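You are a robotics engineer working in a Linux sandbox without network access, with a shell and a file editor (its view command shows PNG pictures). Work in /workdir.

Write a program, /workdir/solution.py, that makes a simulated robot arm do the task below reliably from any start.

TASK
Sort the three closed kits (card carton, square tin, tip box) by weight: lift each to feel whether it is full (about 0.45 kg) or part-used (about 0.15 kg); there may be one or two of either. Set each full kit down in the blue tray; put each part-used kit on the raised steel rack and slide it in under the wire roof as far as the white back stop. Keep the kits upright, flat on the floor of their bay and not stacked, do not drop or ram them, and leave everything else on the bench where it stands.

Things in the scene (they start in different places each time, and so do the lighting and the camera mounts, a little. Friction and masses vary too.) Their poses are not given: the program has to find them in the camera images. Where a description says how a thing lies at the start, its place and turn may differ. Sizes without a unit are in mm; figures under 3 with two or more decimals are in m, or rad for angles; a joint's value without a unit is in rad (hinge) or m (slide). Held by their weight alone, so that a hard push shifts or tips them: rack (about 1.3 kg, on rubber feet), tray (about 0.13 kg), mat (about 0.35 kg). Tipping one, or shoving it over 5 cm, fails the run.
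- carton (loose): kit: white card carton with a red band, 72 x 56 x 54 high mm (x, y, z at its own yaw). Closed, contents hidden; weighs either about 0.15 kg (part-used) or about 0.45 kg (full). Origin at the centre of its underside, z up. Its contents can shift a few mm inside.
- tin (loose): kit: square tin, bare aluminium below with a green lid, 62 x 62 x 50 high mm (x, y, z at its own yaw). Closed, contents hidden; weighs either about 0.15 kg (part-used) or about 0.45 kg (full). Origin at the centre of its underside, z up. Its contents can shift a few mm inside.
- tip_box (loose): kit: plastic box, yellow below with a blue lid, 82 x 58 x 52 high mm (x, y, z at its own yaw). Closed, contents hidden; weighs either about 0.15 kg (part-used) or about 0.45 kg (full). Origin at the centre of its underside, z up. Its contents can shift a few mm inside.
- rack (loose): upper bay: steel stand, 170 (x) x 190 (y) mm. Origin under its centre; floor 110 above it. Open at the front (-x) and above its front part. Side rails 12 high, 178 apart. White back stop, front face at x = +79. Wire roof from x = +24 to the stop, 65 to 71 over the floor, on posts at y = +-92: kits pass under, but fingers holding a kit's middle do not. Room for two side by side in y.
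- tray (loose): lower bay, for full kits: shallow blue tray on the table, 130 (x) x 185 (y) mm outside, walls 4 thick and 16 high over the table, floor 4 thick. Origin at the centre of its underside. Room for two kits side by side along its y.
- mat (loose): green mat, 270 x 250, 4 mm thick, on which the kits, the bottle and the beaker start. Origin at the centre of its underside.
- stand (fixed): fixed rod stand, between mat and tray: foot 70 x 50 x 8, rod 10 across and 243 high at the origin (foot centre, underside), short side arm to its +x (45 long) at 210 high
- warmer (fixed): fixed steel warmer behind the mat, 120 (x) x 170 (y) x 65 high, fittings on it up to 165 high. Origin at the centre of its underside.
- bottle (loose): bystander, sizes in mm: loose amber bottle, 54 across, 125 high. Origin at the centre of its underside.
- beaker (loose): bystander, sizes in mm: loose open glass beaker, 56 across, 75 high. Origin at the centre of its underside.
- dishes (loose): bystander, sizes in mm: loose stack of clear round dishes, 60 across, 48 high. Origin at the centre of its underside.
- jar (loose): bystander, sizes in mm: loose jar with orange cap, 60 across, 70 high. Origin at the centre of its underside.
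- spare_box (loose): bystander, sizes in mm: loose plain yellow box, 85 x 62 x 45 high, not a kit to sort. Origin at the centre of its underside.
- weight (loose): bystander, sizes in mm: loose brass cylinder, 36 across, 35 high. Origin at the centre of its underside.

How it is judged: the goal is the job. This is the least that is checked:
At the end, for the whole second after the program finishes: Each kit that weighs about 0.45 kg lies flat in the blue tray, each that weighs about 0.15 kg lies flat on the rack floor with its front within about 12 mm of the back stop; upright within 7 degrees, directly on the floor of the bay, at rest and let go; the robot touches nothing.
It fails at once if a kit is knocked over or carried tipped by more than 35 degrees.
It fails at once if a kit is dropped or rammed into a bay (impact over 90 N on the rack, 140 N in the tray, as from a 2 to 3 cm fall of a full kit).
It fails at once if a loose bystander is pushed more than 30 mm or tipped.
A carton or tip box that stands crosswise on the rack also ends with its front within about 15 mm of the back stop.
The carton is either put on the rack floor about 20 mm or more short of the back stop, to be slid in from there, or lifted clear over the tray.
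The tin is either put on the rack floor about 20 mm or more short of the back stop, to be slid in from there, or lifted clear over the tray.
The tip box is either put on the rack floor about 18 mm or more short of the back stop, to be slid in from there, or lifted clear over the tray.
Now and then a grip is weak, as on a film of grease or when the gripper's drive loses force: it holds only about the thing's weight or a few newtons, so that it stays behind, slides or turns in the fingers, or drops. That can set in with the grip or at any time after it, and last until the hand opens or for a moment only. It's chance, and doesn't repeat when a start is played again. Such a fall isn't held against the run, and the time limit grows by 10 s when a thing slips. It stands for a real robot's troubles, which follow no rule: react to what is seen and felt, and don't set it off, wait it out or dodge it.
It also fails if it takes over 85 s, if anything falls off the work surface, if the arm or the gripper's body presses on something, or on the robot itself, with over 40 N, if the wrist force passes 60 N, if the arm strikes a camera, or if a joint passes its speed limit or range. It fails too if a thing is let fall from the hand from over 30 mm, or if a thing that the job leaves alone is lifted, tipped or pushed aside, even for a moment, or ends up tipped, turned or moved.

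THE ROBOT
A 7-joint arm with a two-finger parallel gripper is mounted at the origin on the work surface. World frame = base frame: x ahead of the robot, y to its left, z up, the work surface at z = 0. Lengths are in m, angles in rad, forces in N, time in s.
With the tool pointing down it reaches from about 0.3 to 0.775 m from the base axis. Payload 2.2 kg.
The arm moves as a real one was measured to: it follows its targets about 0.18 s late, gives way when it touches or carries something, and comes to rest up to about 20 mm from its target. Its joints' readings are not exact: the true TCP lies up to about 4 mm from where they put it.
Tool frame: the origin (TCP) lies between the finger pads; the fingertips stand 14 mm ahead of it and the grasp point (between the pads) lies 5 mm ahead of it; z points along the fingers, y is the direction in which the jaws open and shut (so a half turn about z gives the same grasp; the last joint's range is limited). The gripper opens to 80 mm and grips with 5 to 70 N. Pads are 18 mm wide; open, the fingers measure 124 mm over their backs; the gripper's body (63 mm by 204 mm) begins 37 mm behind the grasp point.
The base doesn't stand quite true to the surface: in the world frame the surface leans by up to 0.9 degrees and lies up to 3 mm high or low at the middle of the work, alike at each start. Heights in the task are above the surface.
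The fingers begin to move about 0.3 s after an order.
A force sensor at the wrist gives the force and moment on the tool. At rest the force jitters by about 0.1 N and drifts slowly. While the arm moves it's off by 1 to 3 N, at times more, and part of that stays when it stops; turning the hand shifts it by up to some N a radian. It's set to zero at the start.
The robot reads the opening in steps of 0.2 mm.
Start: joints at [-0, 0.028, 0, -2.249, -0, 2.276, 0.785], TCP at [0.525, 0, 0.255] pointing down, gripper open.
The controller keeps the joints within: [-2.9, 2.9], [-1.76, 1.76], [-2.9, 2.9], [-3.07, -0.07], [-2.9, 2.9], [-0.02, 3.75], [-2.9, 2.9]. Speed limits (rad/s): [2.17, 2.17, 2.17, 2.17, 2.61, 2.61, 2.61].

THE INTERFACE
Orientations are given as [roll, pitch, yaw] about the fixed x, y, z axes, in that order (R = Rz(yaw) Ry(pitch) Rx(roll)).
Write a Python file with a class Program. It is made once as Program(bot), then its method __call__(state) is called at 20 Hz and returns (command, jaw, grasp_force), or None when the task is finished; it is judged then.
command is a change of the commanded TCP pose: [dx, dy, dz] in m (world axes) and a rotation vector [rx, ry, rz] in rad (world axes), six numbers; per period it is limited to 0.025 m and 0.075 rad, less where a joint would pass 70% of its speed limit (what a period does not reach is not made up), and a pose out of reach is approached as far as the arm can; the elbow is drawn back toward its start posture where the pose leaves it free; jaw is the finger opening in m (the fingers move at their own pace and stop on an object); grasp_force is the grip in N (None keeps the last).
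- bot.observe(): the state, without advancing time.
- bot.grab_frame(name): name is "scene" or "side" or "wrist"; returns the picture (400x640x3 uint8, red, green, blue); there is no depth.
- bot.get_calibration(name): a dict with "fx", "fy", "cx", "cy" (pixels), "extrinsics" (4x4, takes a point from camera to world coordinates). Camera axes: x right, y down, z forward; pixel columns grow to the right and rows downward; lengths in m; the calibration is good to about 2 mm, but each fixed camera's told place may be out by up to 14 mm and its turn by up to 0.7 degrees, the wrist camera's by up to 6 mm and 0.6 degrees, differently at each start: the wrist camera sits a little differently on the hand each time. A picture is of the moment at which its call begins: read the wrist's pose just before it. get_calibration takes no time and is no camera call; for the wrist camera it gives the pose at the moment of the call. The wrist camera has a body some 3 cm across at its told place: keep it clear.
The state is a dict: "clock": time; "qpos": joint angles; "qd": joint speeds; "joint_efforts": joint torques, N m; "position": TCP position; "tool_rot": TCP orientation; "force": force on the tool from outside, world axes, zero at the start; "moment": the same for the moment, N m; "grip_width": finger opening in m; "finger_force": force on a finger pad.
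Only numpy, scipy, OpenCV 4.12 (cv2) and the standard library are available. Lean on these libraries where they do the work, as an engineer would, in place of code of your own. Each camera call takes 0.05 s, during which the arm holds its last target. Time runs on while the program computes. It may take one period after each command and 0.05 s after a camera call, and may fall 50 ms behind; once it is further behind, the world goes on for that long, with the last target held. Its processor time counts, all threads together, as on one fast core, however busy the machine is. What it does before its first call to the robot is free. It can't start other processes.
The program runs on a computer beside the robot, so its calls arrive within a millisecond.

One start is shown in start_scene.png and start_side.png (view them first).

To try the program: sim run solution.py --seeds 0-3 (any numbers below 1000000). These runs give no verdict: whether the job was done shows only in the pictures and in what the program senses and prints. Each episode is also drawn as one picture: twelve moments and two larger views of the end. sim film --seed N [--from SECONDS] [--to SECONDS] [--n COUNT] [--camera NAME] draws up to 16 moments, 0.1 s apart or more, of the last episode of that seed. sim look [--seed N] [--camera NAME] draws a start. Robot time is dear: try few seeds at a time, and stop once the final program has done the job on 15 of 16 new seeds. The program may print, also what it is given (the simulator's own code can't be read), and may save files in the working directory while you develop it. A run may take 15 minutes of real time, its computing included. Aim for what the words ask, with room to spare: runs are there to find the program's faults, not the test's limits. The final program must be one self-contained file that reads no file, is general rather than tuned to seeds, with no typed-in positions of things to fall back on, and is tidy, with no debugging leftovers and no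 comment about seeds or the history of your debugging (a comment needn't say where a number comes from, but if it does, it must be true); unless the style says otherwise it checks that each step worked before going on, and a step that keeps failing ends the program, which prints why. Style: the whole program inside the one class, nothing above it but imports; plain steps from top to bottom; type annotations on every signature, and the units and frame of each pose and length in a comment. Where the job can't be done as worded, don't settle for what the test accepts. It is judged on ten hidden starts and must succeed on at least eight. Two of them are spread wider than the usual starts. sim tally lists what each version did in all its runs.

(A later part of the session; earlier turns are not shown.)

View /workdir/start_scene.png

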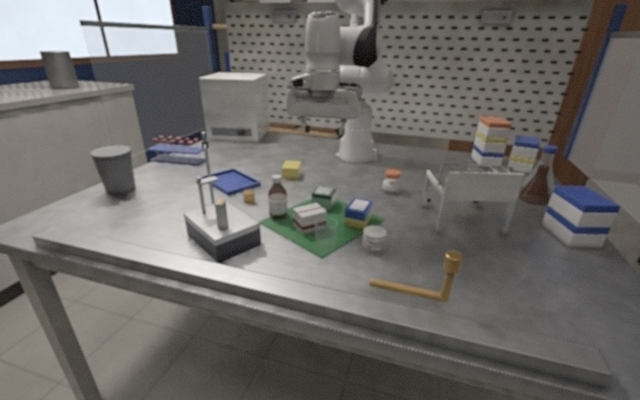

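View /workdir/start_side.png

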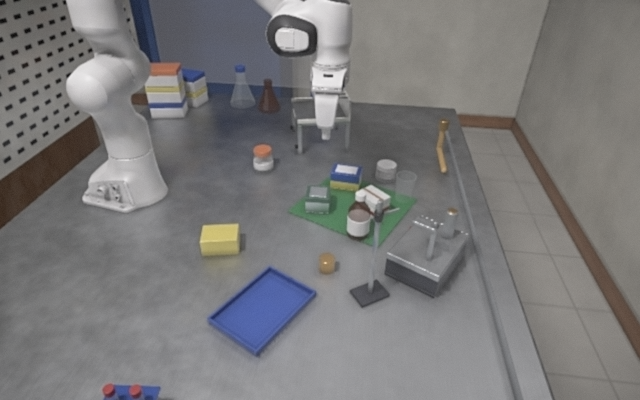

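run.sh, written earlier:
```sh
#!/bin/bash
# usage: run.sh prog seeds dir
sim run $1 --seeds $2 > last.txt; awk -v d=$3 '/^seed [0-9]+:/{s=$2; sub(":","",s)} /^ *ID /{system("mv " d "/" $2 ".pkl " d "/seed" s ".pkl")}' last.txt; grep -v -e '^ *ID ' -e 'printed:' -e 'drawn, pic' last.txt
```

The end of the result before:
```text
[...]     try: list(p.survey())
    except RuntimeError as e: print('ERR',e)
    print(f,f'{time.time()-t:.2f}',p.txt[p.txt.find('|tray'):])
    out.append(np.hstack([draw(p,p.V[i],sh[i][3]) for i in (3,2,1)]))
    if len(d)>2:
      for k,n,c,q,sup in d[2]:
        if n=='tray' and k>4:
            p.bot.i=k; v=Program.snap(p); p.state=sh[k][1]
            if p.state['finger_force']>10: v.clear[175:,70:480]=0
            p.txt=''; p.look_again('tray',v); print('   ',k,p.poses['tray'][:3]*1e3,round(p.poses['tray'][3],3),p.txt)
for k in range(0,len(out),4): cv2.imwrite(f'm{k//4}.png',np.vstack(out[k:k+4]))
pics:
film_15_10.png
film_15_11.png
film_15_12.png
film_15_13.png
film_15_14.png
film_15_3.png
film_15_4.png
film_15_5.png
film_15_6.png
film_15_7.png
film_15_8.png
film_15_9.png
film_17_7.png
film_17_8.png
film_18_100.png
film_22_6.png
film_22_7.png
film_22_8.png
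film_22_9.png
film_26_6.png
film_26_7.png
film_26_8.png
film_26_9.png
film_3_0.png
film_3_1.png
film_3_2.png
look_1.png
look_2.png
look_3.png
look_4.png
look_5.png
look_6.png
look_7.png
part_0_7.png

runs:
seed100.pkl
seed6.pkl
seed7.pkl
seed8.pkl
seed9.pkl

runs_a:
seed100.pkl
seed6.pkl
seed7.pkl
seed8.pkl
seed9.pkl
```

```bash
cd /workdir && sed -n 695,760p solution.py; cat off.py run.sh; OMP_NUM_THREADS=1 python3 lg.py 6 im
```

View /workdir/m.png

```text
                           for view in views])
        down, across = np.sort(slopes, axis=0)[1:-1].mean(0)  # edges common to all the views
        leading = ndimage.uniform_filter1d(-down, 25, axis=1)[:70]
        inner = ndimage.uniform_filter1d(across, 15, axis=0)[38:108]
        corners = []
        for side, columns in ((1, np.arange(100, 170)), (-1, np.arange(415, 485))):
            # A pad is an L: its inner edge, and its leading edge above and outside of that.
            score = leading[:, columns - 30 * side] + side * inner[:, columns]
            row, column = np.unravel_index(score.argmax(), score.shape)
            corners.append((columns[column], 290 + row))
        (left, top_left), (right, top_right) = corners
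        seen = np.array([left, right, (top_left + top_right) / 2])  # pixels
        half = self.state["grip_width"] / 2
        # The pads' inner faces and their leading edge, tool frame.
        marks = np.array([[-0.006, -half, 0.013], [-0.006, half, 0.013], [0.009, 0, 0.008]])

        def error(mount: np.ndarray) -> np.ndarray:
            self.mount = mount
            at = self.pixels(self.projection(views[0]) @ views[0].tool, marks)
            return np.array([at[0, 0], at[1, 0], at[2, 1]]) - seen

        self.mount = least_squares(error, np.zeros(3), x_scale=0.001).x
        if abs(top_left - top_right) > 8 or np.linalg.norm(self.mount) > 0.011:
            print("fingers not seen clearly: keeping the told camera place")
            self.mount = np.zeros(3)

    def need(self, name: str, views: list[View], centre: Sequence[float], radius: float,
             yaws: Optional[np.ndarray] = None) -> None:
        pose = self.locate(name, views, centre, radius, yaws)
        if pose is None:
            raise RuntimeError(f"cannot find the {name}")
        self.poses[name] = pose

    def look_again(self, name: str, view: View, model: Optional[Model] = None) -> None:
        """Update a thing's pose from a close view. A kit must be seen; a bay keeps its old pose."""
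        old = self.poses[name]
        if name in self.KITS:
            pose = self.locate(name, [view], old[:3], 0.03, old[3] + np.arange(-6, 7) * 0.1, model)
        else:  # kits may cover a bay's colour
            pose = self.locate(name, [view], old[:3], 0.02, old[3] + np.arange(-2, 3) * 0.025,
                               self.models[name]._replace(hue=None))
        if pose is not None:
            self.poses[name] = pose
        elif name in self.KITS:
            raise self.Setback("not seen where it should be")

    def hold_is_good(self, name: str, view: View) -> bool:
        """Whether the grip is firm and the kit is seen to sit in the fingers as it was gripped."""
        model, hand = self.models[name], self.hand_pose()
        front = model.edges[model.edges[:, 0] == model.edges[:, 0].max()]
        model = model._replace(edges=np.vstack([model.edges, front * [1, 1, 0, 1, 1]]))
        guess = np.r_[self.compose(hand, self.in_hand)[:4], hand[4]]
        pose, support = self.refine(model, view, guess, (0.005, 0.003, 0.005, 0.02, 0.03))
        print("hold", (pose - guess) * 1e3, round(support, 2))
        return (support > 0.7 and np.linalg.norm((pose - guess)[:3]) < 0.007
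                and abs(pose[4] - guess[4]) < 0.1 and not self.grip_is_weak())

    def flat_in_tray(self, name: str, view: View) -> bool:
        """Whether the kit is seen to stand level within the tray's walls."""
        pose, _ = self.refine(self.models[name], view, np.r_[self.poses[name], 0],
                              (0.05, 0.05, 0.01, 0.5, 0.3, 0.3))
        corners = self.corners_in(name, "tray")
        print("tray", abs(corners).max(0) * 1e3, (pose[2] - self.poses["tray"][2]) * 1e3, pose[4:])
        flat = np.hypot(*pose[4:]) < 0.1 and bool(np.all(abs(corners) < [0.062, 0.0895]))
        self.askew = self.askew - {name} if flat else self.askew | {name}
        return flat
# offline survey test on saved pictures
import sys,pickle,time,cv2,numpy as np
from solution import Program
np.set_printoptions(precision=1,suppress=True,linewidth=200)
class Bot:
    def __init__(s,sh): s.sh=sh; s.i=0
    def observe(s): return s.sh[min(s.i,len(s.sh)-1)][1]
    def get_calibration(s,n): return s.sh[s.i][2]
    def grab_frame(s,n): s.i+=1; return s.sh[s.i-1][3]
class P(Program):
    def move(s,*a,**k): return iter(())
    wait=move
    def snap(s):
        v=super().snap() if s.bot.i<4 else s.V[3]; s.V=getattr(s,'V',[])+[v]; return v
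    def locate(s,name,views,*a):
        s.info=''; p=super().locate(name,views,*a); s.txt+=f' |{name}{s.info}'+('' if p is not None else ' NONE'); return p
    def search(s,*a):
        r=super().search(*a); return r
    def paint(s,*a):
        r=super().paint(*a); s.info+=f' p{r:.2f}' if len(s.info)<40 else ''; return r
    def refine(s,*a):
        r=super().refine(*a); s.info+=f' u{r[1]:.2f}'; return r
def draw(p,v,im):
    im=im[...,::-1].copy()
    for n,q in p.poses.items():
        for u in p.pixels(p.projection(v),p.place(p.models[n].edges[:,:3],q)):
            if abs(u).max()<2000: cv2.circle(im,tuple(int(round(a)) for a in u),0,(0,0,255),-1)
    return im
if __name__=='__main__':
  out=[]
  for f in sys.argv[1:]:
    sh=[s for s in pickle.load(open(f,'rb'))[0] if s[0]=='wrist']; p=P(Bot(sh)); p.txt=''; t=time.time()
    try: list(p.survey())
    except RuntimeError as e: print('ERR',e)
    print(f,f'{time.time()-t:.2f}',p.mount*1e3,p.txt)
    try:
      for n in p.KITS:
        t=time.time(); r,g=p.plan_grasp(n); print('    ',n,f'{r*1e3:.0f}',p.relative(p.poses[n],g)[:3]*1e3,round(g[3],2),end='')
      print()
      for n in sorted(p.KITS,key=p.ease,reverse=True):
        if p.plan_grasp(n)[0]<p.ROOM: t=time.time(); a,b=p.plan_nudge(n); print('       nudge',n,(b-a)[:2]*1e3,round(a[3],2),round(time.time()-t,2))
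        del p.poses[n]
      p.poses={};p.txt='';p.bot.i=0;p.V=[]; list(p.survey())
    except Exception as e: print('ERR',repr(e))
    out.append(np.hstack([draw(p,p.V[i],sh[i][3]) for i in (3,2,1)]))
  for k in range(0,len(out),4): cv2.imwrite(f'm{k//4}.png',np.vstack(out[k:k+4]))
#!/bin/bash
# usage: run.sh prog seeds dir
sim run $1 --seeds $2 > last.txt; awk -v d=$3 '/^seed [0-9]+:/{s=$2; sub(":","",s)} /^ *ID /{system("mv " d "/" $2 ".pkl " d "/seed" s ".pkl")}' last.txt; grep -v -e '^ *ID ' -e 'printed:' -e 'drawn, pic' last.txt
[-2.7 -1.0  4.2]
3 4.1 rack [ 500.0  330.0    0.0] (array([ 605.6,  385.5,    6.8]), np.float64(0.41)) 0.93
3 4.1 mat [520.0 -20.0   0.0] (array([499.7, -74.0,   0.2]), np.float64(0.939)) 0.92
3 4.1 carton [499.7 -74.0   4.0] (array([ 486.6,   12.4,    9.5]), np.float64(-0.634)) 1.0
3 4.1 tin [499.7 -74.0   4.0] (array([411.3, -95.3,   6.4]), np.float64(-0.264)) 0.98
3 4.1 tip_box [499.7 -74.0   4.0] (array([ 544.1, -108.1,    8.7]), np.float64(-0.813)) 0.92
3 4.1 bottle [499.7 -74.0   4.0] (array([ 496.7, -198.7,    4.2]), np.float64(0.0)) 0.7
3 4.1 tray [ 460.0 -360.0    0.0] (array([ 356.5, -338.2,    0.3]), np.float64(-0.224)) 1.0
3 4.1 stand [ 428.1 -206.1    0.0] (array([ 600.7, -315.1,   -0.6]), np.float64(-0.38)) 0.85
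3 4.1 beaker [499.7 -74.0   4.0] (array([635.3, -42.9,   3.8]), np.float64(-0.197)) 0.96
3 4.1 jar [499.7 -74.0   0.0] (array([375.2, 195.2,  -0.3]), np.float64(-0.099)) 1.0
3 4.1 spare_box [499.7 -74.0   0.0] None 0
3 4.1 warmer [759.7 -74.0   0.0] (array([ 768.8, -231.3,   -0.4]), np.float64(-0.638)) 0.92
4 7.1 carton [ 486.6   12.4    9.5] (array([ 487.8,   15.1,    8.0]), np.float64(-0.626)) 1.0
5 12.6 carton [ 488.4   15.8    4.0] (array([ 487.8,   11.1,    9.8]), np.float64(-0.63)) 1.0
6 13.4 carton [ 487.8   11.1    9.8] (array([ 487.5,   14.4,    8.0]), np.float64(-0.627)) 1.0
8 19.3 tray [ 356.5 -338.2    0.3] (array([ 363.1, -337.9,   -0.8]), np.float64(-0.209)) 1.0
9 23.0 tray [ 363.1 -337.9   -0.8] (array([ 361.8, -338.3,   -0.6]), np.float64(-0.21)) 1.0
9 23.0 carton [ 374.0 -289.5    5.5] (array([ 371.3, -292.0,    7.2]), np.float64(-0.208)) 1.0
10 24.2 tin [412.5 -92.6   4.9] (array([414.3, -94.9,   4.6]), np.float64(-0.258)) 0.99
12 29.4 tray [ 361.8 -338.3   -0.6] (array([ 364.2, -337.6,   -1.6]), np.float64(-0.21)) 0.81
13 33.2 tray [ 364.2 -337.6   -1.6] (array([ 363.3, -338.4,   -1.7]), np.float64(-0.213)) 0.86
13 33.2 tin [ 355.8 -381.8    2.6] (array([ 353.7, -384.4,    4.1]), np.float64(-0.204)) 1.0
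14 41.0 tip_box [499.0 -56.8   6.8] (array([502.2, -58.4,   5.6]), np.float64(-0.825)) 1.0
16 47.0 rack [ 605.6  385.5    6.8] (array([ 607.0,  377.3,    6.4]), np.float64(0.409)) 0.64
17 50.2 tip_box [ 596.5  320.1    4.0] None 0.48
17 50.2 tip_box [ 596.5  320.1  116.4] (array([ 592.2,  323.5,  114.7]), np.float64(0.41)) 0.75
18 54.7 rack [ 607.0  377.3    6.4] (array([ 597.3,  393.4,    6.4]), np.float64(0.434)) 0.82
18 54.7 tip_box [ 610.4  331.4  116.4] (array([ 607.7,  339.7,  114.1]), np.float64(0.391)) 1.0
19 56.0 tip_box [ 535.1  299.2    4.0] None 0
19 56.0 tip_box [ 535.1  299.2  116.4] (array([ 612.6,  328.5,  114.6]), np.float64(0.365)) 1.0
20 57.0 tip_box [ 612.6  328.5  114.6] (array([ 605.5,  333.7,  113.4]), np.float64(0.367)) 0.82
22 63.0 rack [ 597.3  393.4    6.4] (array([ 602.3,  388.0,    4.3]), np.float64(0.42)) 0.88
23 70.8 rack [ 602.3  388.0    4.3] (array([ 599.1,  394.1,    4.8]), np.float64(0.424)) 0.85
23 70.8 tip_box [ 658.6  360.1  114.3] (array([ 656.5,  360.2,  115.4]), np.float64(0.425)) 0.96
```

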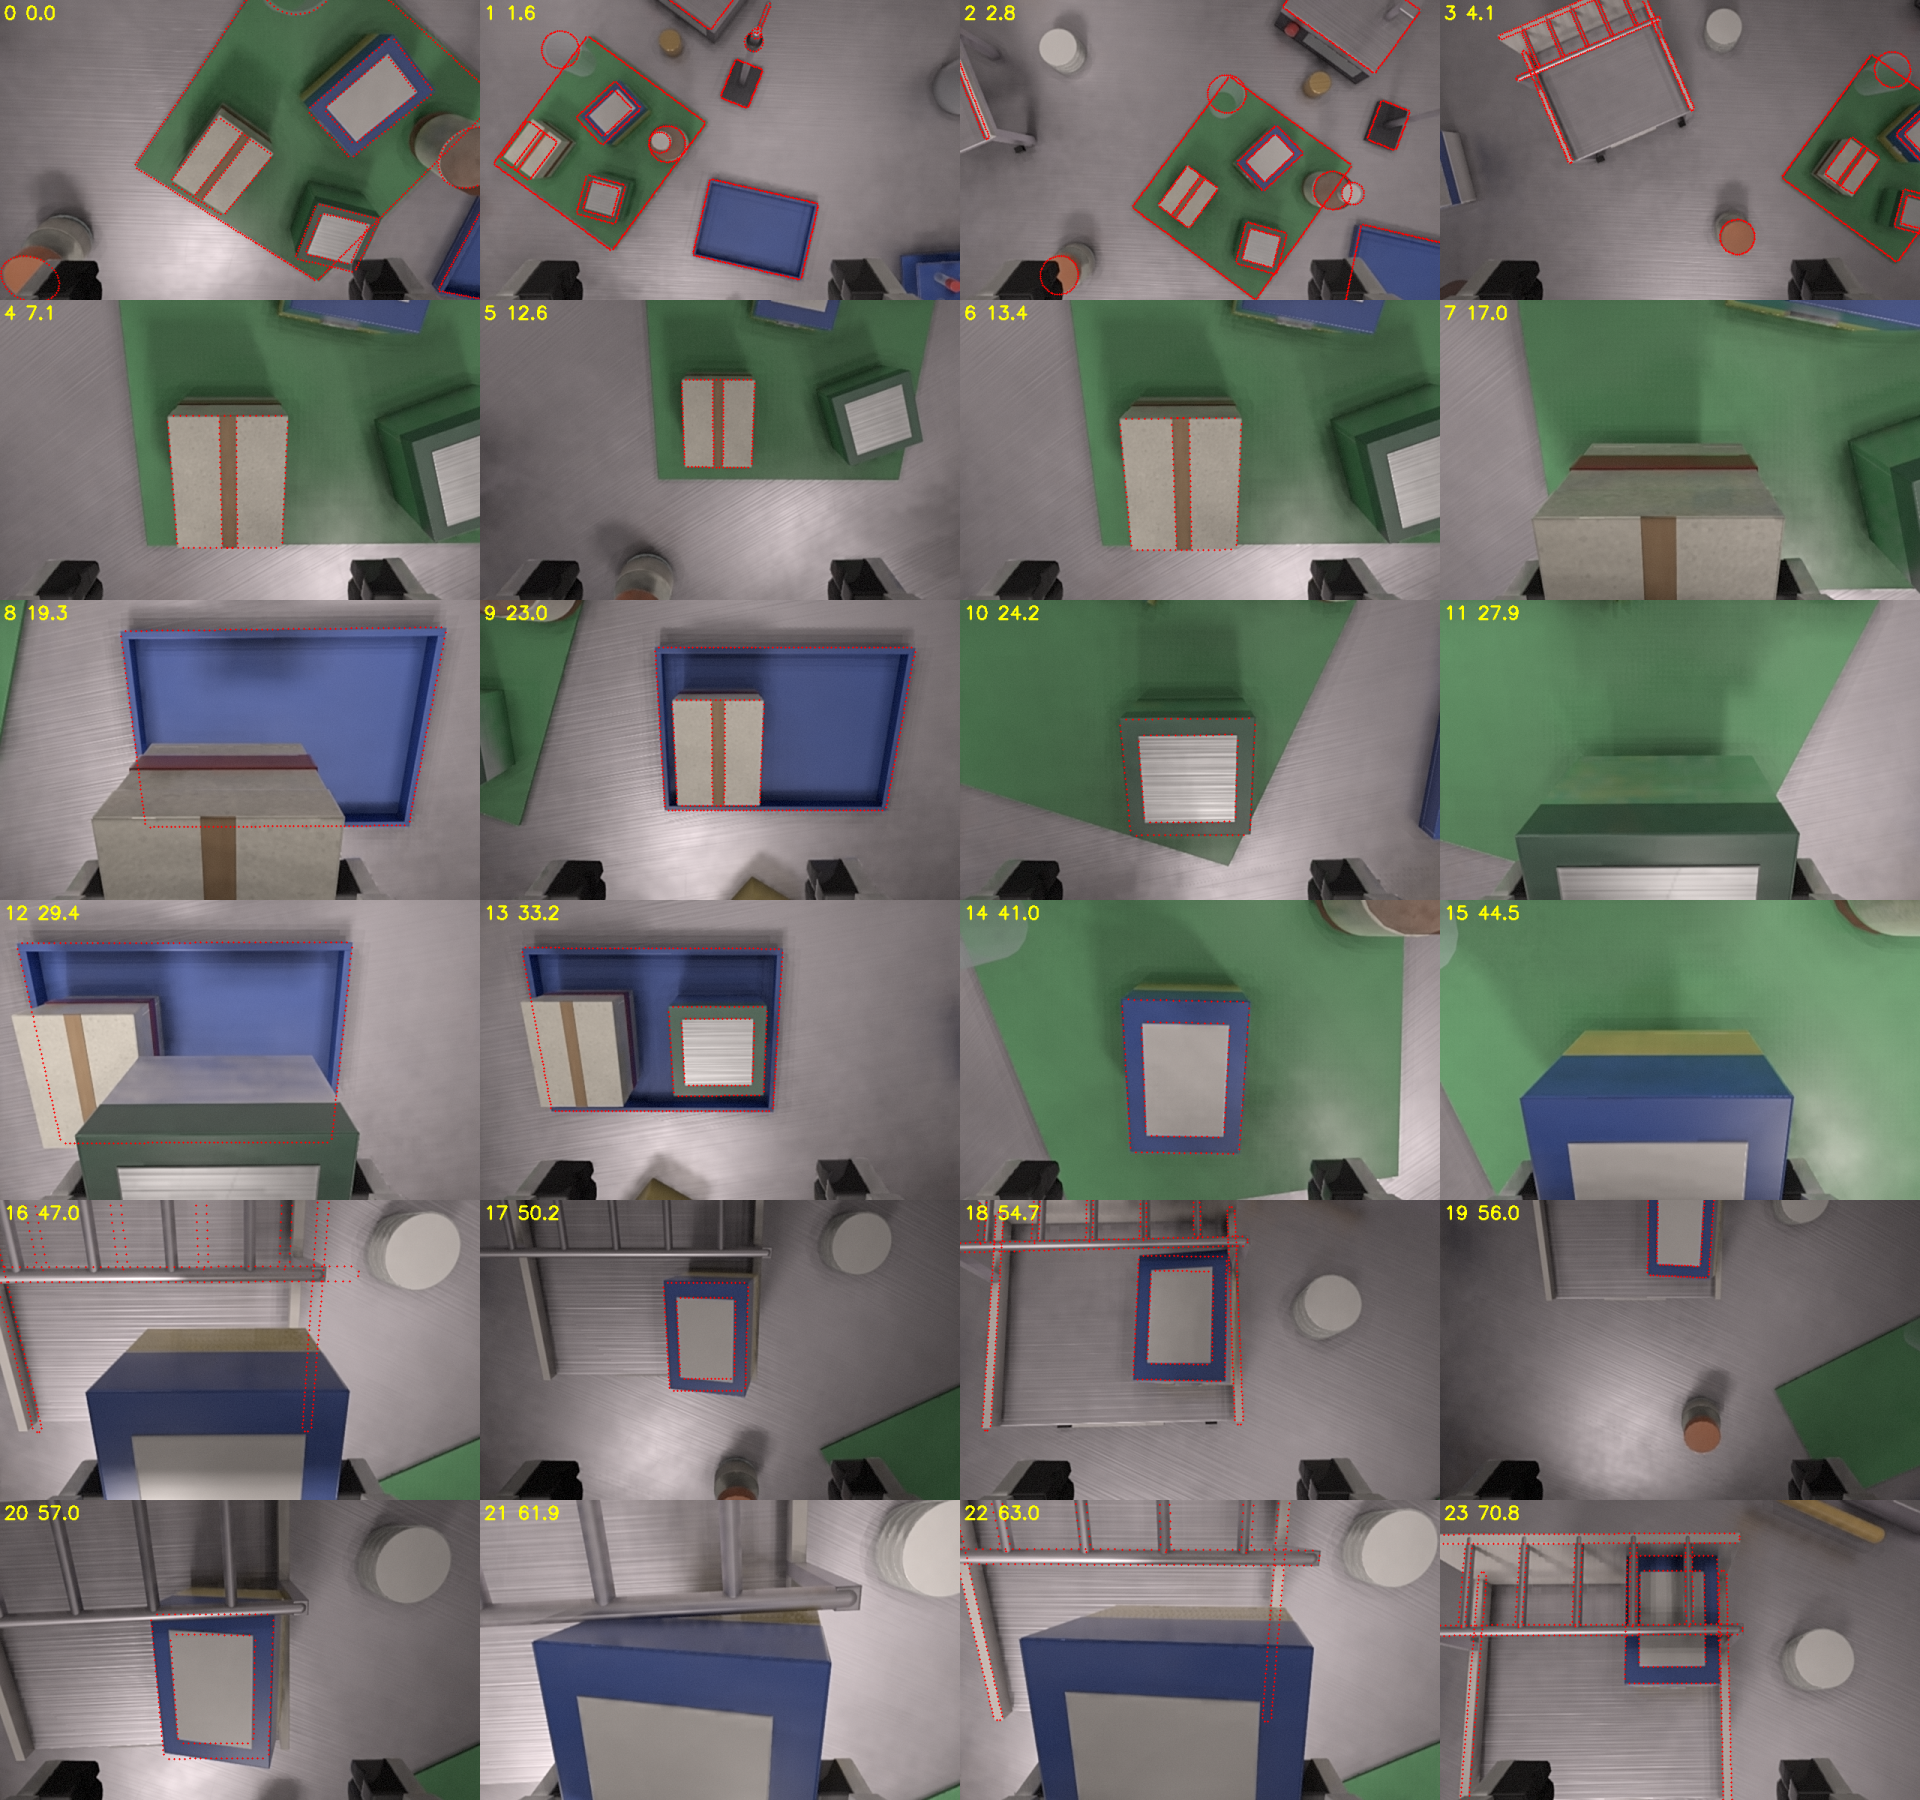

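```bash
cd /workdir && cat > rk.py <<'E'
from off import *
out=[]
for f in sys.argv[1:]:
    sh,log,ev,mount,poses=pickle.load(open(f,'rb')); p=Program(Bot(sh)); p.mount=mount; last=None
    for k,n,c,q,sup in ev:
        if n!='rack': continue
        if k>4:
            p.bot.i=k; p.state=sh[k][1]; v=p.snap(); w=p.state['grip_width']
            if p.state['finger_force']>10:
                name=min(p.KITS,key=lambda n:abs(p.KITS[n][1]-w)); p.in_hand=np.array([0,0,-(p.KITS[name][2]-.024+.014),0,0]); v=p.without_load(name,v)
            m=p.models['rack']; t=time.time()
            c=p.search(m,[v],last[:3],.02,last[3]+np.arange(-2,3)*.025)
            print(f,k,'held' if p.state['finger_force']>10 else '',f'{time.time()-t:.2f}')
            for a in c[:5]:
                t=time.time(); b,s=p.refine(m,v,a); print('    ',p.relative(last,a)[:4]*1e3,p.relative(last,b)[:4]*1e3,round(s,2),f'{time.time()-t:.3f}')
            p.poses={'rack':last}; p.look_again('rack',v); print('  ->',p.relative(last,p.poses['rack'])[:4]*1e3)
            out.append(draw(p,v,sh[k][3]))
        if q is not None: last=q
while len(out)%3: out.append(out[0]*0)
cv2.imwrite('m.png',np.vstack([np.hstack(out[i:i+3]) for i in range(0,len(out),3)]))
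E
OMP_NUM_THREADS=1 python3 rk.py runs/seed[6-9].pkl runs_a/seed[6-9].pkl
```

```text
runs/seed6.pkl 16 held 0.01
     [ -2.2 -10.    0.    0. ] [-2.  -8.1 -0.4 -0.7] 0.64 0.030
  -> [-2.  -8.1 -0.4 -0.7]
runs/seed6.pkl 18  0.01
     [-2.8 18.7  0.  25. ] [-2.5 18.6 -0.  24. ] 0.82 0.023
  -> [-2.5 18.6 -0.  24. ]
runs/seed6.pkl 22 held 0.01
     [ 1.1 -7.1  0.   0. ] [  2.3  -7.3  -1.7 -13.7] 0.93 0.032
  -> [  2.3  -7.3  -1.7 -13.7]
runs/seed6.pkl 23  0.01
     [-1.2  7.1  0.   0. ] [-0.5  7.   0.4  3.7] 0.85 0.023
  -> [-0.5  7.   0.4  3.7]
runs/seed7.pkl 6 held 0.01
     [-2.5 -3.7  0.  50. ] [-0.5 -1.6  2.2 16.9] 0.87 0.026
  -> [-0.5 -1.6  2.2 16.9]
runs/seed7.pkl 7  0.01
     [-1.4  4.2  0.   0. ] [-2.3  5.6  0.8 -3.9] 0.84 0.025
     [ -2.8 -19.8   0.  -25. ] [ -3.1 -22.2   2.2  -6.2] 0.55 0.024
     [19.   5.4  0.   0. ] [21.4  5.9 -1.7  8.6] 0.68 0.023
  -> [-2.3  5.6  0.8 -3.9]
runs/seed7.pkl 14 held 0.01
     [ 1.2 -6.2  0.   0. ] [ 0.7 -5.4  1.4  3.8] 0.87 0.026
  -> [ 0.7 -5.4  1.4  3.8]
runs/seed7.pkl 15  0.01
     [-1.4  4.2  0.   0. ] [-2.2  4.7  0.6 -4.2] 0.83 0.024
  -> [-2.2  4.7  0.6 -4.2]
runs/seed8.pkl 15 held 0.01
     [-3.1 -5.5  0.  50. ] [-3.  -0.6 -6.9  8.2] 0.73 0.026
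  -> [-3.  -0.6 -6.9  8.2]
runs/seed8.pkl 16  0.01
     [-1.1  4.3  0.   0. ] [-1.5  4.2  2.8 -0.5] 0.86 0.024
  -> [-1.5  4.2  2.8 -0.5]
runs/seed9.pkl 6 held 0.01
     [-6.2 -1.2  0.  25. ] [-6.6  1.1 -2.7  2.6] 0.9 0.027
  -> [-6.6  1.1 -2.7  2.6]
runs/seed9.pkl 7  0.01
     [0.6 4.  0.  0. ] [ 0.6  4.  -0.3  4.4] 0.82 0.024
  -> [ 0.6  4.  -0.3  4.4]
runs/seed9.pkl 14 held 0.01
     [ -4.5  -3.4   0.  -25. ] [ -4.5  -3.7  -1.6 -23.6] 0.84 0.028
     [-3.4 18.7  0.  50. ] [-2.7 20.2  1.7 54.8] 0.51 0.027
  -> [ -4.5  -3.7  -1.6 -23.6]
runs/seed9.pkl 15  0.01
     [ 1.8 -2.2  0.  25. ] [ 2.6 -1.6  2.1 30.5] 0.75 0.024
  -> [ 2.6 -1.6  2.1 30.5]
runs_a/seed7.pkl 6 held 0.01
     [-2.2 -1.7  0.  50. ] [-0.7 -1.   2.5 16.9] 0.84 0.027
  -> [-0.7 -1.   2.5 16.9]
runs_a/seed7.pkl 7  0.01
     [-1.4  4.2  0.   0. ] [-1.6  5.8 -0.8 -8.9] 0.8 0.024
     [ -2.8 -19.8   0.  -25. ] [ -3.1 -21.9   1.6  -5.2] 0.6 0.023
     [18.9  5.4  0.   0. ] [20.7  6.  -1.9  9.2] 0.68 0.024
  -> [-1.6  5.8 -0.8 -8.9]
runs_a/seed7.pkl 19 held 0.01
     [-0.8 -5.9  0.   0. ] [-0.3 -5.6  2.3 13.9] 0.88 0.026
  -> [-0.3 -5.6  2.3 13.9]
runs_a/seed7.pkl 20  0.01
     [-1.4  4.2  0.   0. ] [-1.7  4.8  0.4 -9.2] 0.8 0.023
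  -> [-1.7  4.8  0.4 -9.2]
runs_a/seed8.pkl 14 held 0.01
     [-9.  -4.3  0.  50. ] [-8.8 -2.  -2.1 26. ] 0.77 0.027
  -> [-8.8 -2.  -2.1 26. ]
runs_a/seed8.pkl 15  0.01
     [1.3 5.9 0.  0. ] [ 1.4  5.6  0.  -0.3] 0.73 0.023
     [  1.9 -18.9   0.  -50. ] [  1.2 -21.5   2.1 -21.6] 0.55 0.022
  -> [ 1.4  5.6  0.  -0.3]
```

```bash
cd /workdir && cat > rk2.py <<'E'
from off import *
out=[]
for f in sys.argv[1:]:
    sh,log,ev,mount,poses=pickle.load(open(f,'rb')); p=Program(Bot(sh)); p.mount=mount; last=None
    for k,n,c,q,sup in ev:
        if n!='rack': continue
        if k>4:
            p.bot.i=k; p.state=sh[k][1]; v=p.snap(); w=p.state['grip_width']
            if p.state['finger_force']>10:
                name=min(p.KITS,key=lambda n:abs(p.KITS[n][1]-w)); p.in_hand=np.array([0,0,-(p.KITS[name][2]-.024+.014),0,0]); v=p.without_load(name,v)
            m=p.models['rack']; t=time.time()
            print(f,k,'held' if p.state['finger_force']>10 else '')
            for cell in (.002,.001):
              p.CELL=cell; t=time.time()
              c=p.search(m,[v],last[:3],.02,last[3]+np.arange(-2,3)*.025)
              a=c[0]; b,s=p.refine(m,v,a); print('    ',cell,p.relative(last,a)[:4]*1e3,p.relative(last,b)[:4]*1e3,round(s,2),f'{time.time()-t:.3f}')
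            r=[p.refine(m,v,p.compose(np.r_[a[:3],last[3],0],[0,dy,0,0,0])) for dy in np.arange(-3,4)*.004]
            print('      ',' '.join(f'{p.relative(last,b)[1]*1e3:.1f}:{s:.2f}' for b,s in r))
            p.poses={'rack':max(r,key=lambda x:x[1])[0]}
            out.append(draw(p,v,sh[k][3]))
        if q is not None: last=q
out=out[:12]
while len(out)%3: out.append(out[0]*0)
cv2.imwrite('m.png',np.vstack([np.hstack(out[i:i+3]) for i in range(0,len(out),3)]))
E
OMP_NUM_THREADS=1 python3 rk2.py runs/seed[6-9].pkl runs_a/seed8.pkl
```

View /workdir/m.png

```text
runs/seed6.pkl 16 held
     0.002 [ -2.2 -10.    0.    0. ] [-2.  -8.1 -0.4 -0.7] 0.64 0.036
     0.001 [-4.2  2.9  0.  25. ] [-2.6  5.1 -3.6  4.3] 0.9 0.061
       -8.0:0.63 -3.8:0.62 -0.6:0.78 4.9:0.92 5.3:0.80 10.2:0.80 11.0:0.79
runs/seed6.pkl 18 
     0.002 [-2.8 18.7  0.  25. ] [-2.5 18.6 -0.  24. ] 0.82 0.032
     0.001 [-2.8 18.7  0.  25. ] [-2.5 18.6 -0.  24. ] 0.82 0.054
       9.9:0.55 12.0:0.66 16.4:0.67 18.9:0.71 21.7:0.67 26.6:0.54 29.9:0.38
runs/seed6.pkl 22 held
     0.002 [ 1.1 -7.1  0.   0. ] [  2.3  -7.3  -1.7 -13.7] 0.93 0.036
     0.001 [ 2.  -7.5  0.   0. ] [  2.3  -7.4  -1.7 -13.8] 0.91 0.058
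       -16.9:0.65 -13.8:0.72 -8.5:0.69 -7.4:0.91 -5.5:0.81 -1.4:0.72 3.9:0.59
runs/seed6.pkl 23 
     0.002 [-1.2  7.1  0.   0. ] [-0.5  7.   0.4  3.7] 0.85 0.035
     0.001 [-0.3  6.7  0.   0. ] [-0.4  7.   0.4  3.2] 0.85 0.056
       -4.1:0.64 1.0:0.72 5.8:0.71 7.0:0.85 8.0:0.84 13.0:0.69 17.1:0.72
runs/seed7.pkl 6 held
     0.002 [-2.5 -3.7  0.  50. ] [-0.5 -1.6  2.2 16.9] 0.87 0.036
     0.001 [-1.1 -0.9  0.   0. ] [-1.1 -1.2  1.3 10.9] 0.84 0.058
       -13.1:0.62 -7.9:0.73 -1.9:0.78 -1.2:0.84 2.7:0.83 4.3:0.84 8.7:0.71
runs/seed7.pkl 7 
     0.002 [-1.4  4.2  0.   0. ] [-2.3  5.6  0.8 -3.9] 0.84 0.035
     0.001 [-2.3  5.4  0.   0. ] [-2.2  5.6  0.7 -3.6] 0.84 0.058
       -5.4:0.61 -0.5:0.72 3.8:0.75 5.6:0.84 9.3:0.75 12.2:0.65 16.2:0.69
runs/seed7.pkl 14 held
     0.002 [ 1.2 -6.2  0.   0. ] [ 0.7 -5.4  1.4  3.8] 0.87 0.037
     0.001 [ 0.2 -6.1  0.   0. ] [ 0.5 -5.4  1.   8.4] 0.87 0.059
       -18.9:0.57 -13.4:0.70 -9.4:0.79 -5.4:0.87 -3.5:0.79 1.2:0.74 4.1:0.63
runs/seed7.pkl 15 
     0.002 [-1.4  4.2  0.   0. ] [-2.2  4.7  0.6 -4.2] 0.83 0.033
     0.001 [-2.3  5.4  0.   0. ] [-1.5  5.3 -1.4 -1.9] 0.87 0.054
       -6.4:0.71 -0.4:0.80 2.3:0.72 5.3:0.87 6.9:0.73 11.4:0.74 16.8:0.60
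runs/seed8.pkl 15 held
     0.002 [-3.1 -5.5  0.  50. ] [-3.  -0.6 -6.9  8.2] 0.73 0.036
     0.001 [-2.   0.4  0.   0. ] [-2.3  1.8 -1.2  7.9] 0.88 0.057
       -11.8:0.65 -6.2:0.64 -0.6:0.73 1.8:0.88 3.1:0.86 7.4:0.82 8.5:0.69
runs/seed8.pkl 16 
     0.002 [-1.1  4.3  0.   0. ] [-1.5  4.2  2.8 -0.5] 0.86 0.033
     0.001 [-0.2  4.1  0.   0. ] [-1.4  4.2  2.7 -1.2] 0.87 0.055
       -8.2:0.65 -2.7:0.67 3.1:0.67 4.2:0.87 8.0:0.72 10.2:0.72 14.2:0.70
runs/seed9.pkl 6 held
     0.002 [-6.2 -1.2  0.  25. ] [-6.6  1.1 -2.7  2.6] 0.9 0.037
     0.001 [-7.1 -0.   0.  25. ] [-6.6  1.1 -2.7  2.3] 0.91 0.060
       -12.2:0.63 -6.4:0.63 -2.6:0.72 0.2:0.89 1.9:0.80 6.4:0.81 7.1:0.73
runs/seed9.pkl 7 
     0.002 [0.6 4.  0.  0. ] [ 0.6  4.  -0.3  4.4] 0.82 0.034
     0.001 [0.6 4.  0.  0. ] [ 0.6  4.  -0.3  4.4] 0.82 0.055
       -7.6:0.64 -2.8:0.60 -0.6:0.67 4.0:0.82 5.8:0.74 9.4:0.74 14.7:0.53
runs/seed9.pkl 14 held
     0.002 [ -4.5  -3.4   0.  -25. ] [ -4.5  -3.7  -1.6 -23.6] 0.84 0.035
     0.001 [ -4.4  -2.4   0.  -25. ] [ -4.3  -3.   -1.4 -15.3] 0.85 0.057
       -12.5:0.73 -9.1:0.80 -5.0:0.91 -2.8:0.83 -1.8:0.80 4.2:0.64 9.7:0.63
runs/seed9.pkl 15 
     0.002 [ 1.8 -2.2  0.  25. ] [ 2.6 -1.6  2.1 30.5] 0.75 0.033
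     0.001 [ 2.8 -2.3  0.  50. ] [ 2.9 -1.6  1.5 31.6] 0.74 0.056
       -14.3:0.57 -10.0:0.57 -6.1:0.55 -1.7:0.78 1.4:0.66 3.8:0.86 7.5:0.63
runs_a/seed8.pkl 14 held
     0.002 [-9.  -4.3  0.  50. ] [-8.8 -2.  -2.1 26. ] 0.77 0.035
     0.001 [-8.   0.6  0.   0. ] [-8.   1.4 -0.3  7.9] 0.9 0.057
       -12.5:0.59 -6.9:0.64 -0.8:0.83 1.4:0.90 4.7:0.77 6.3:0.85 12.1:0.61
runs_a/seed8.pkl 15 
     0.002 [1.3 5.9 0.  0. ] [ 1.4  5.6  0.  -0.3] 0.73 0.032
     0.001 [2.3 5.6 0.  0. ] [ 1.6  5.5 -0.3  0. ] 0.76 0.052
       -6.5:0.64 -1.8:0.56 4.2:0.68 5.5:0.76 9.9:0.68 11.6:0.65 15.7:0.67
```

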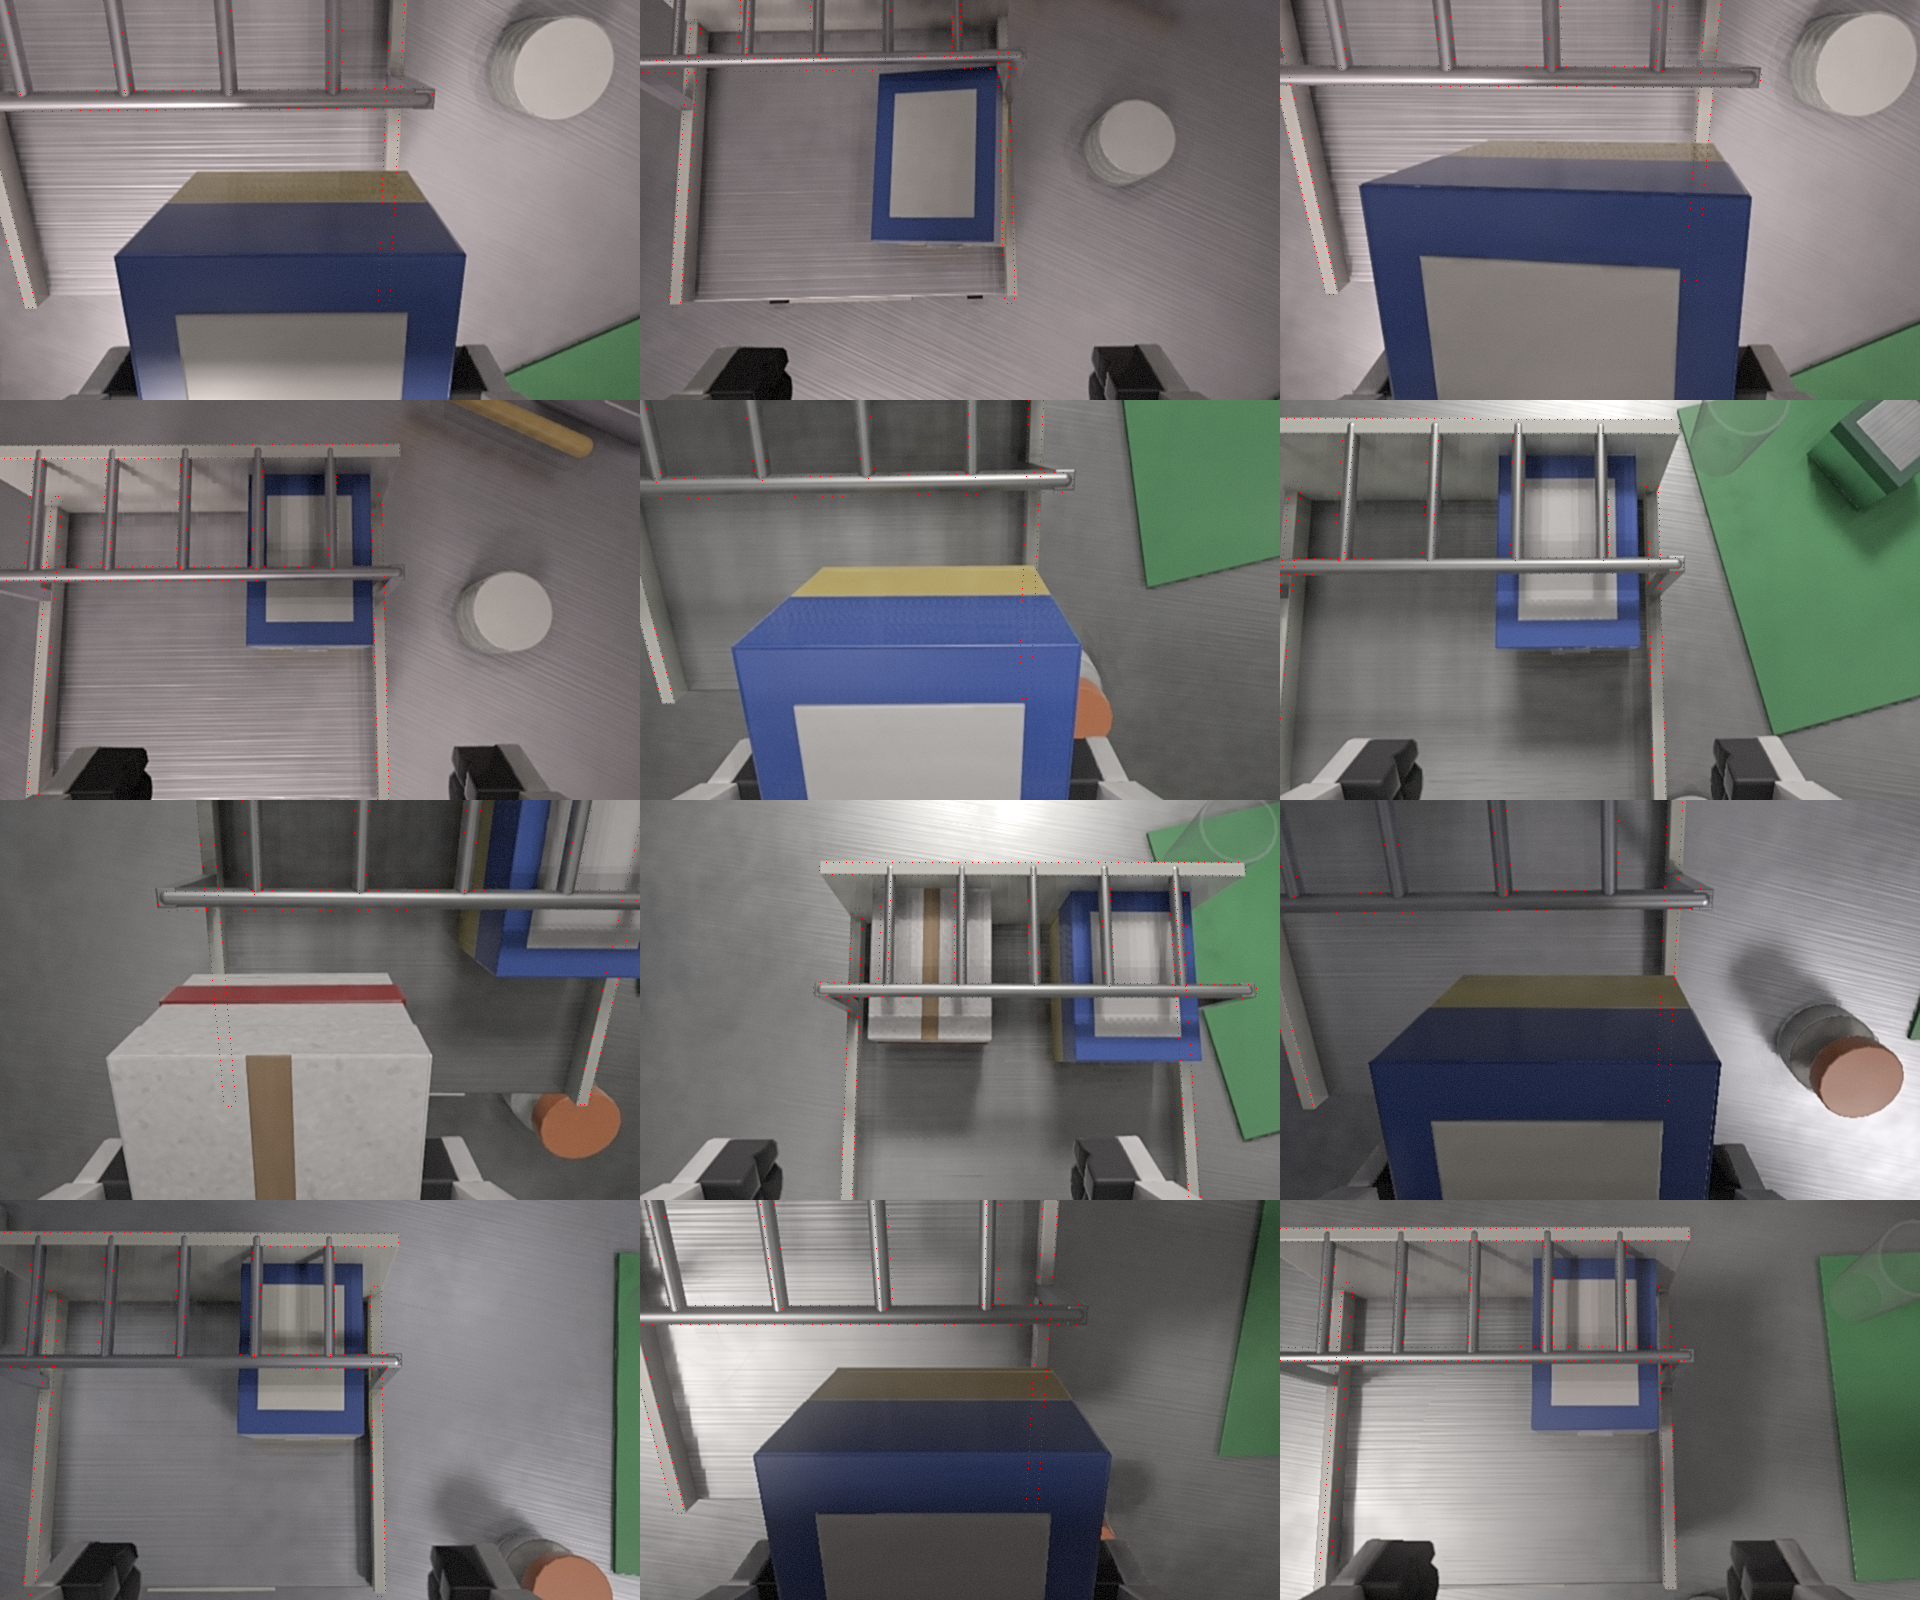

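```bash
cd /workdir && cp solution.py sol_v3.py && cat > tr.py <<'E'
from off import *
from itertools import product
for f in sys.argv[1:]:
    sh=[s for s in pickle.load(open(f,'rb'))[0] if s[0]=='wrist']; p=P(Bot(sh)); p.txt=''
    try: list(p.survey())
    except RuntimeError as e: print(f,'ERR',e); continue
    cols=p.obstacles('tray',*p.KITS); t=p.poses['tray']; s=''
    for y in (.046,0,-.046):
        s+=' |'
        for turn in (0,np.pi,np.pi/2,-np.pi/2):
            k=p.compose(t,[0,y,.004+.04,turn,0]); yaw=p.reachable_yaw(k[3],k)
            s+='   --' if yaw is None else f'{p.clearance(p.hand_points(k,.07),cols)*1e3:5.0f}'
    print(f,t[:2]*1e3,round(t[3],2),'stand',p.relative(t,p.poses['stand'])[:2]*1e3,s,'rack',p.poses['rack'][:2]*1e3,round(p.poses['rack'][3],2))
E
OMP_NUM_THREADS=1 python3 tr.py data2/*.pkl runs/seed[6-9].pkl
```

```text
data2/seed10.pkl [ 487.1 -427. ] -0.34 stand [100.6 163.1]  |   58   --   66   69 |   69   --   90   93 |   85   --   96  111 rack [553. 387.] 0.13
data2/seed11.pkl [ 512.9 -411. ] -0.52 stand [-36.1 227.8]  |   46   --   46   46 |   84   --   88   88 |  119   --  119  119 rack [547.4 305.6] 0.23
data2/seed12.pkl [ 379.  -421.5] -0.26 stand [194.3 278. ]  |   55   --   62   62 |   79   --  102  108 |  109   --  130  145 rack [371.8 348.9] 0.22
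data2/seed13.pkl [ 433.  -256.7] -0.38 stand [148.3 116. ]  |   70   --   48   48 |   74   --   69   69 |   90   --   96   96 rack [430.  339.4] 0.39
data2/seed14.pkl [ 480.5 -337.8] -0.33 stand [ 87.2 183.9]  |   54   --   57   57 |   71   --   84   84 |  101   --  112  113 rack [474.  385.2] 0.13
data2/seed3.pkl [ 452.9 -419.6] -0.15 stand [161.9 165.4]  |   72   --   33   33 |   88   --   63   63 |  101   --  107  107 rack [573.3 213.1] 0.29
data2/seed4.pkl [ 402.8 -246.8] -0.15 stand [239.6  18.2]  |   61   --   43   43 |   74   --   83   87 |  100   --  101  101 rack [517.  361.9] 0.24
data2/seed5.pkl [ 471.  -417.8] -0.41 stand [ 50.4 215.9]  |   58   --   60   60 |   79   --   88   88 |  125   --  127  127 rack [467.9 363.5] 0.25
data2/seed6.pkl [ 358.  -337.1] -0.22 stand [233.5  76. ]  |   50   --   58   63 |   72   --   81   81 |   98   --   98   98 rack [605.8 387.7] 0.41
data2/seed7.pkl [ 586.3 -396.6] -0.31 stand [-116.8  109.5]  |   -6   --   -6   -6 |   -3   --   -3   -3 |    1   --    1    1 rack [389.3 265.8] 0.13
data2/seed8.pkl [ 344.7 -395.6] -0.37 stand [190.  252.2]  |   33   --   59   70 |   50   --   63  111 |   96   --  108  147 rack [386.4 425.5] 0.19
data2/seed9.pkl [ 493.1 -316.4] -0.22 stand [ 92.1 168.1]  |   51   --   60   70 |   70   --   88   94 |   88   --   99  111 rack [448.2 350.7] 0.13
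runs/seed6.pkl [ 356.8 -338.2] -0.22 stand [233.   76.8]  |   49   --   56   61 |   71   --   80   80 |   96   --   96   96 rack [605.9 385.5] 0.41
runs/seed7.pkl [ 584.8 -398.7] -0.31 stand [-116.5  113.5]  |   -4   --   -4   -4 |   -5   --   -5   -5 |    2   --    2    2 rack [389.8 263.4] 0.12
runs/seed8.pkl [ 343.6 -397.8] -0.37 stand [186.2 255.6]  |   31   --   57   71 |   51   --   64  109 |   97   --  108  147 rack [386.7 422.8] 0.19
runs/seed9.pkl [ 492.4 -318.5] -0.22 stand [ 92.  168.8]  |   51   --   60   71 |   71   --   75   75 |   89   --   79   79 rack [449.4 348.7] 0.13
```

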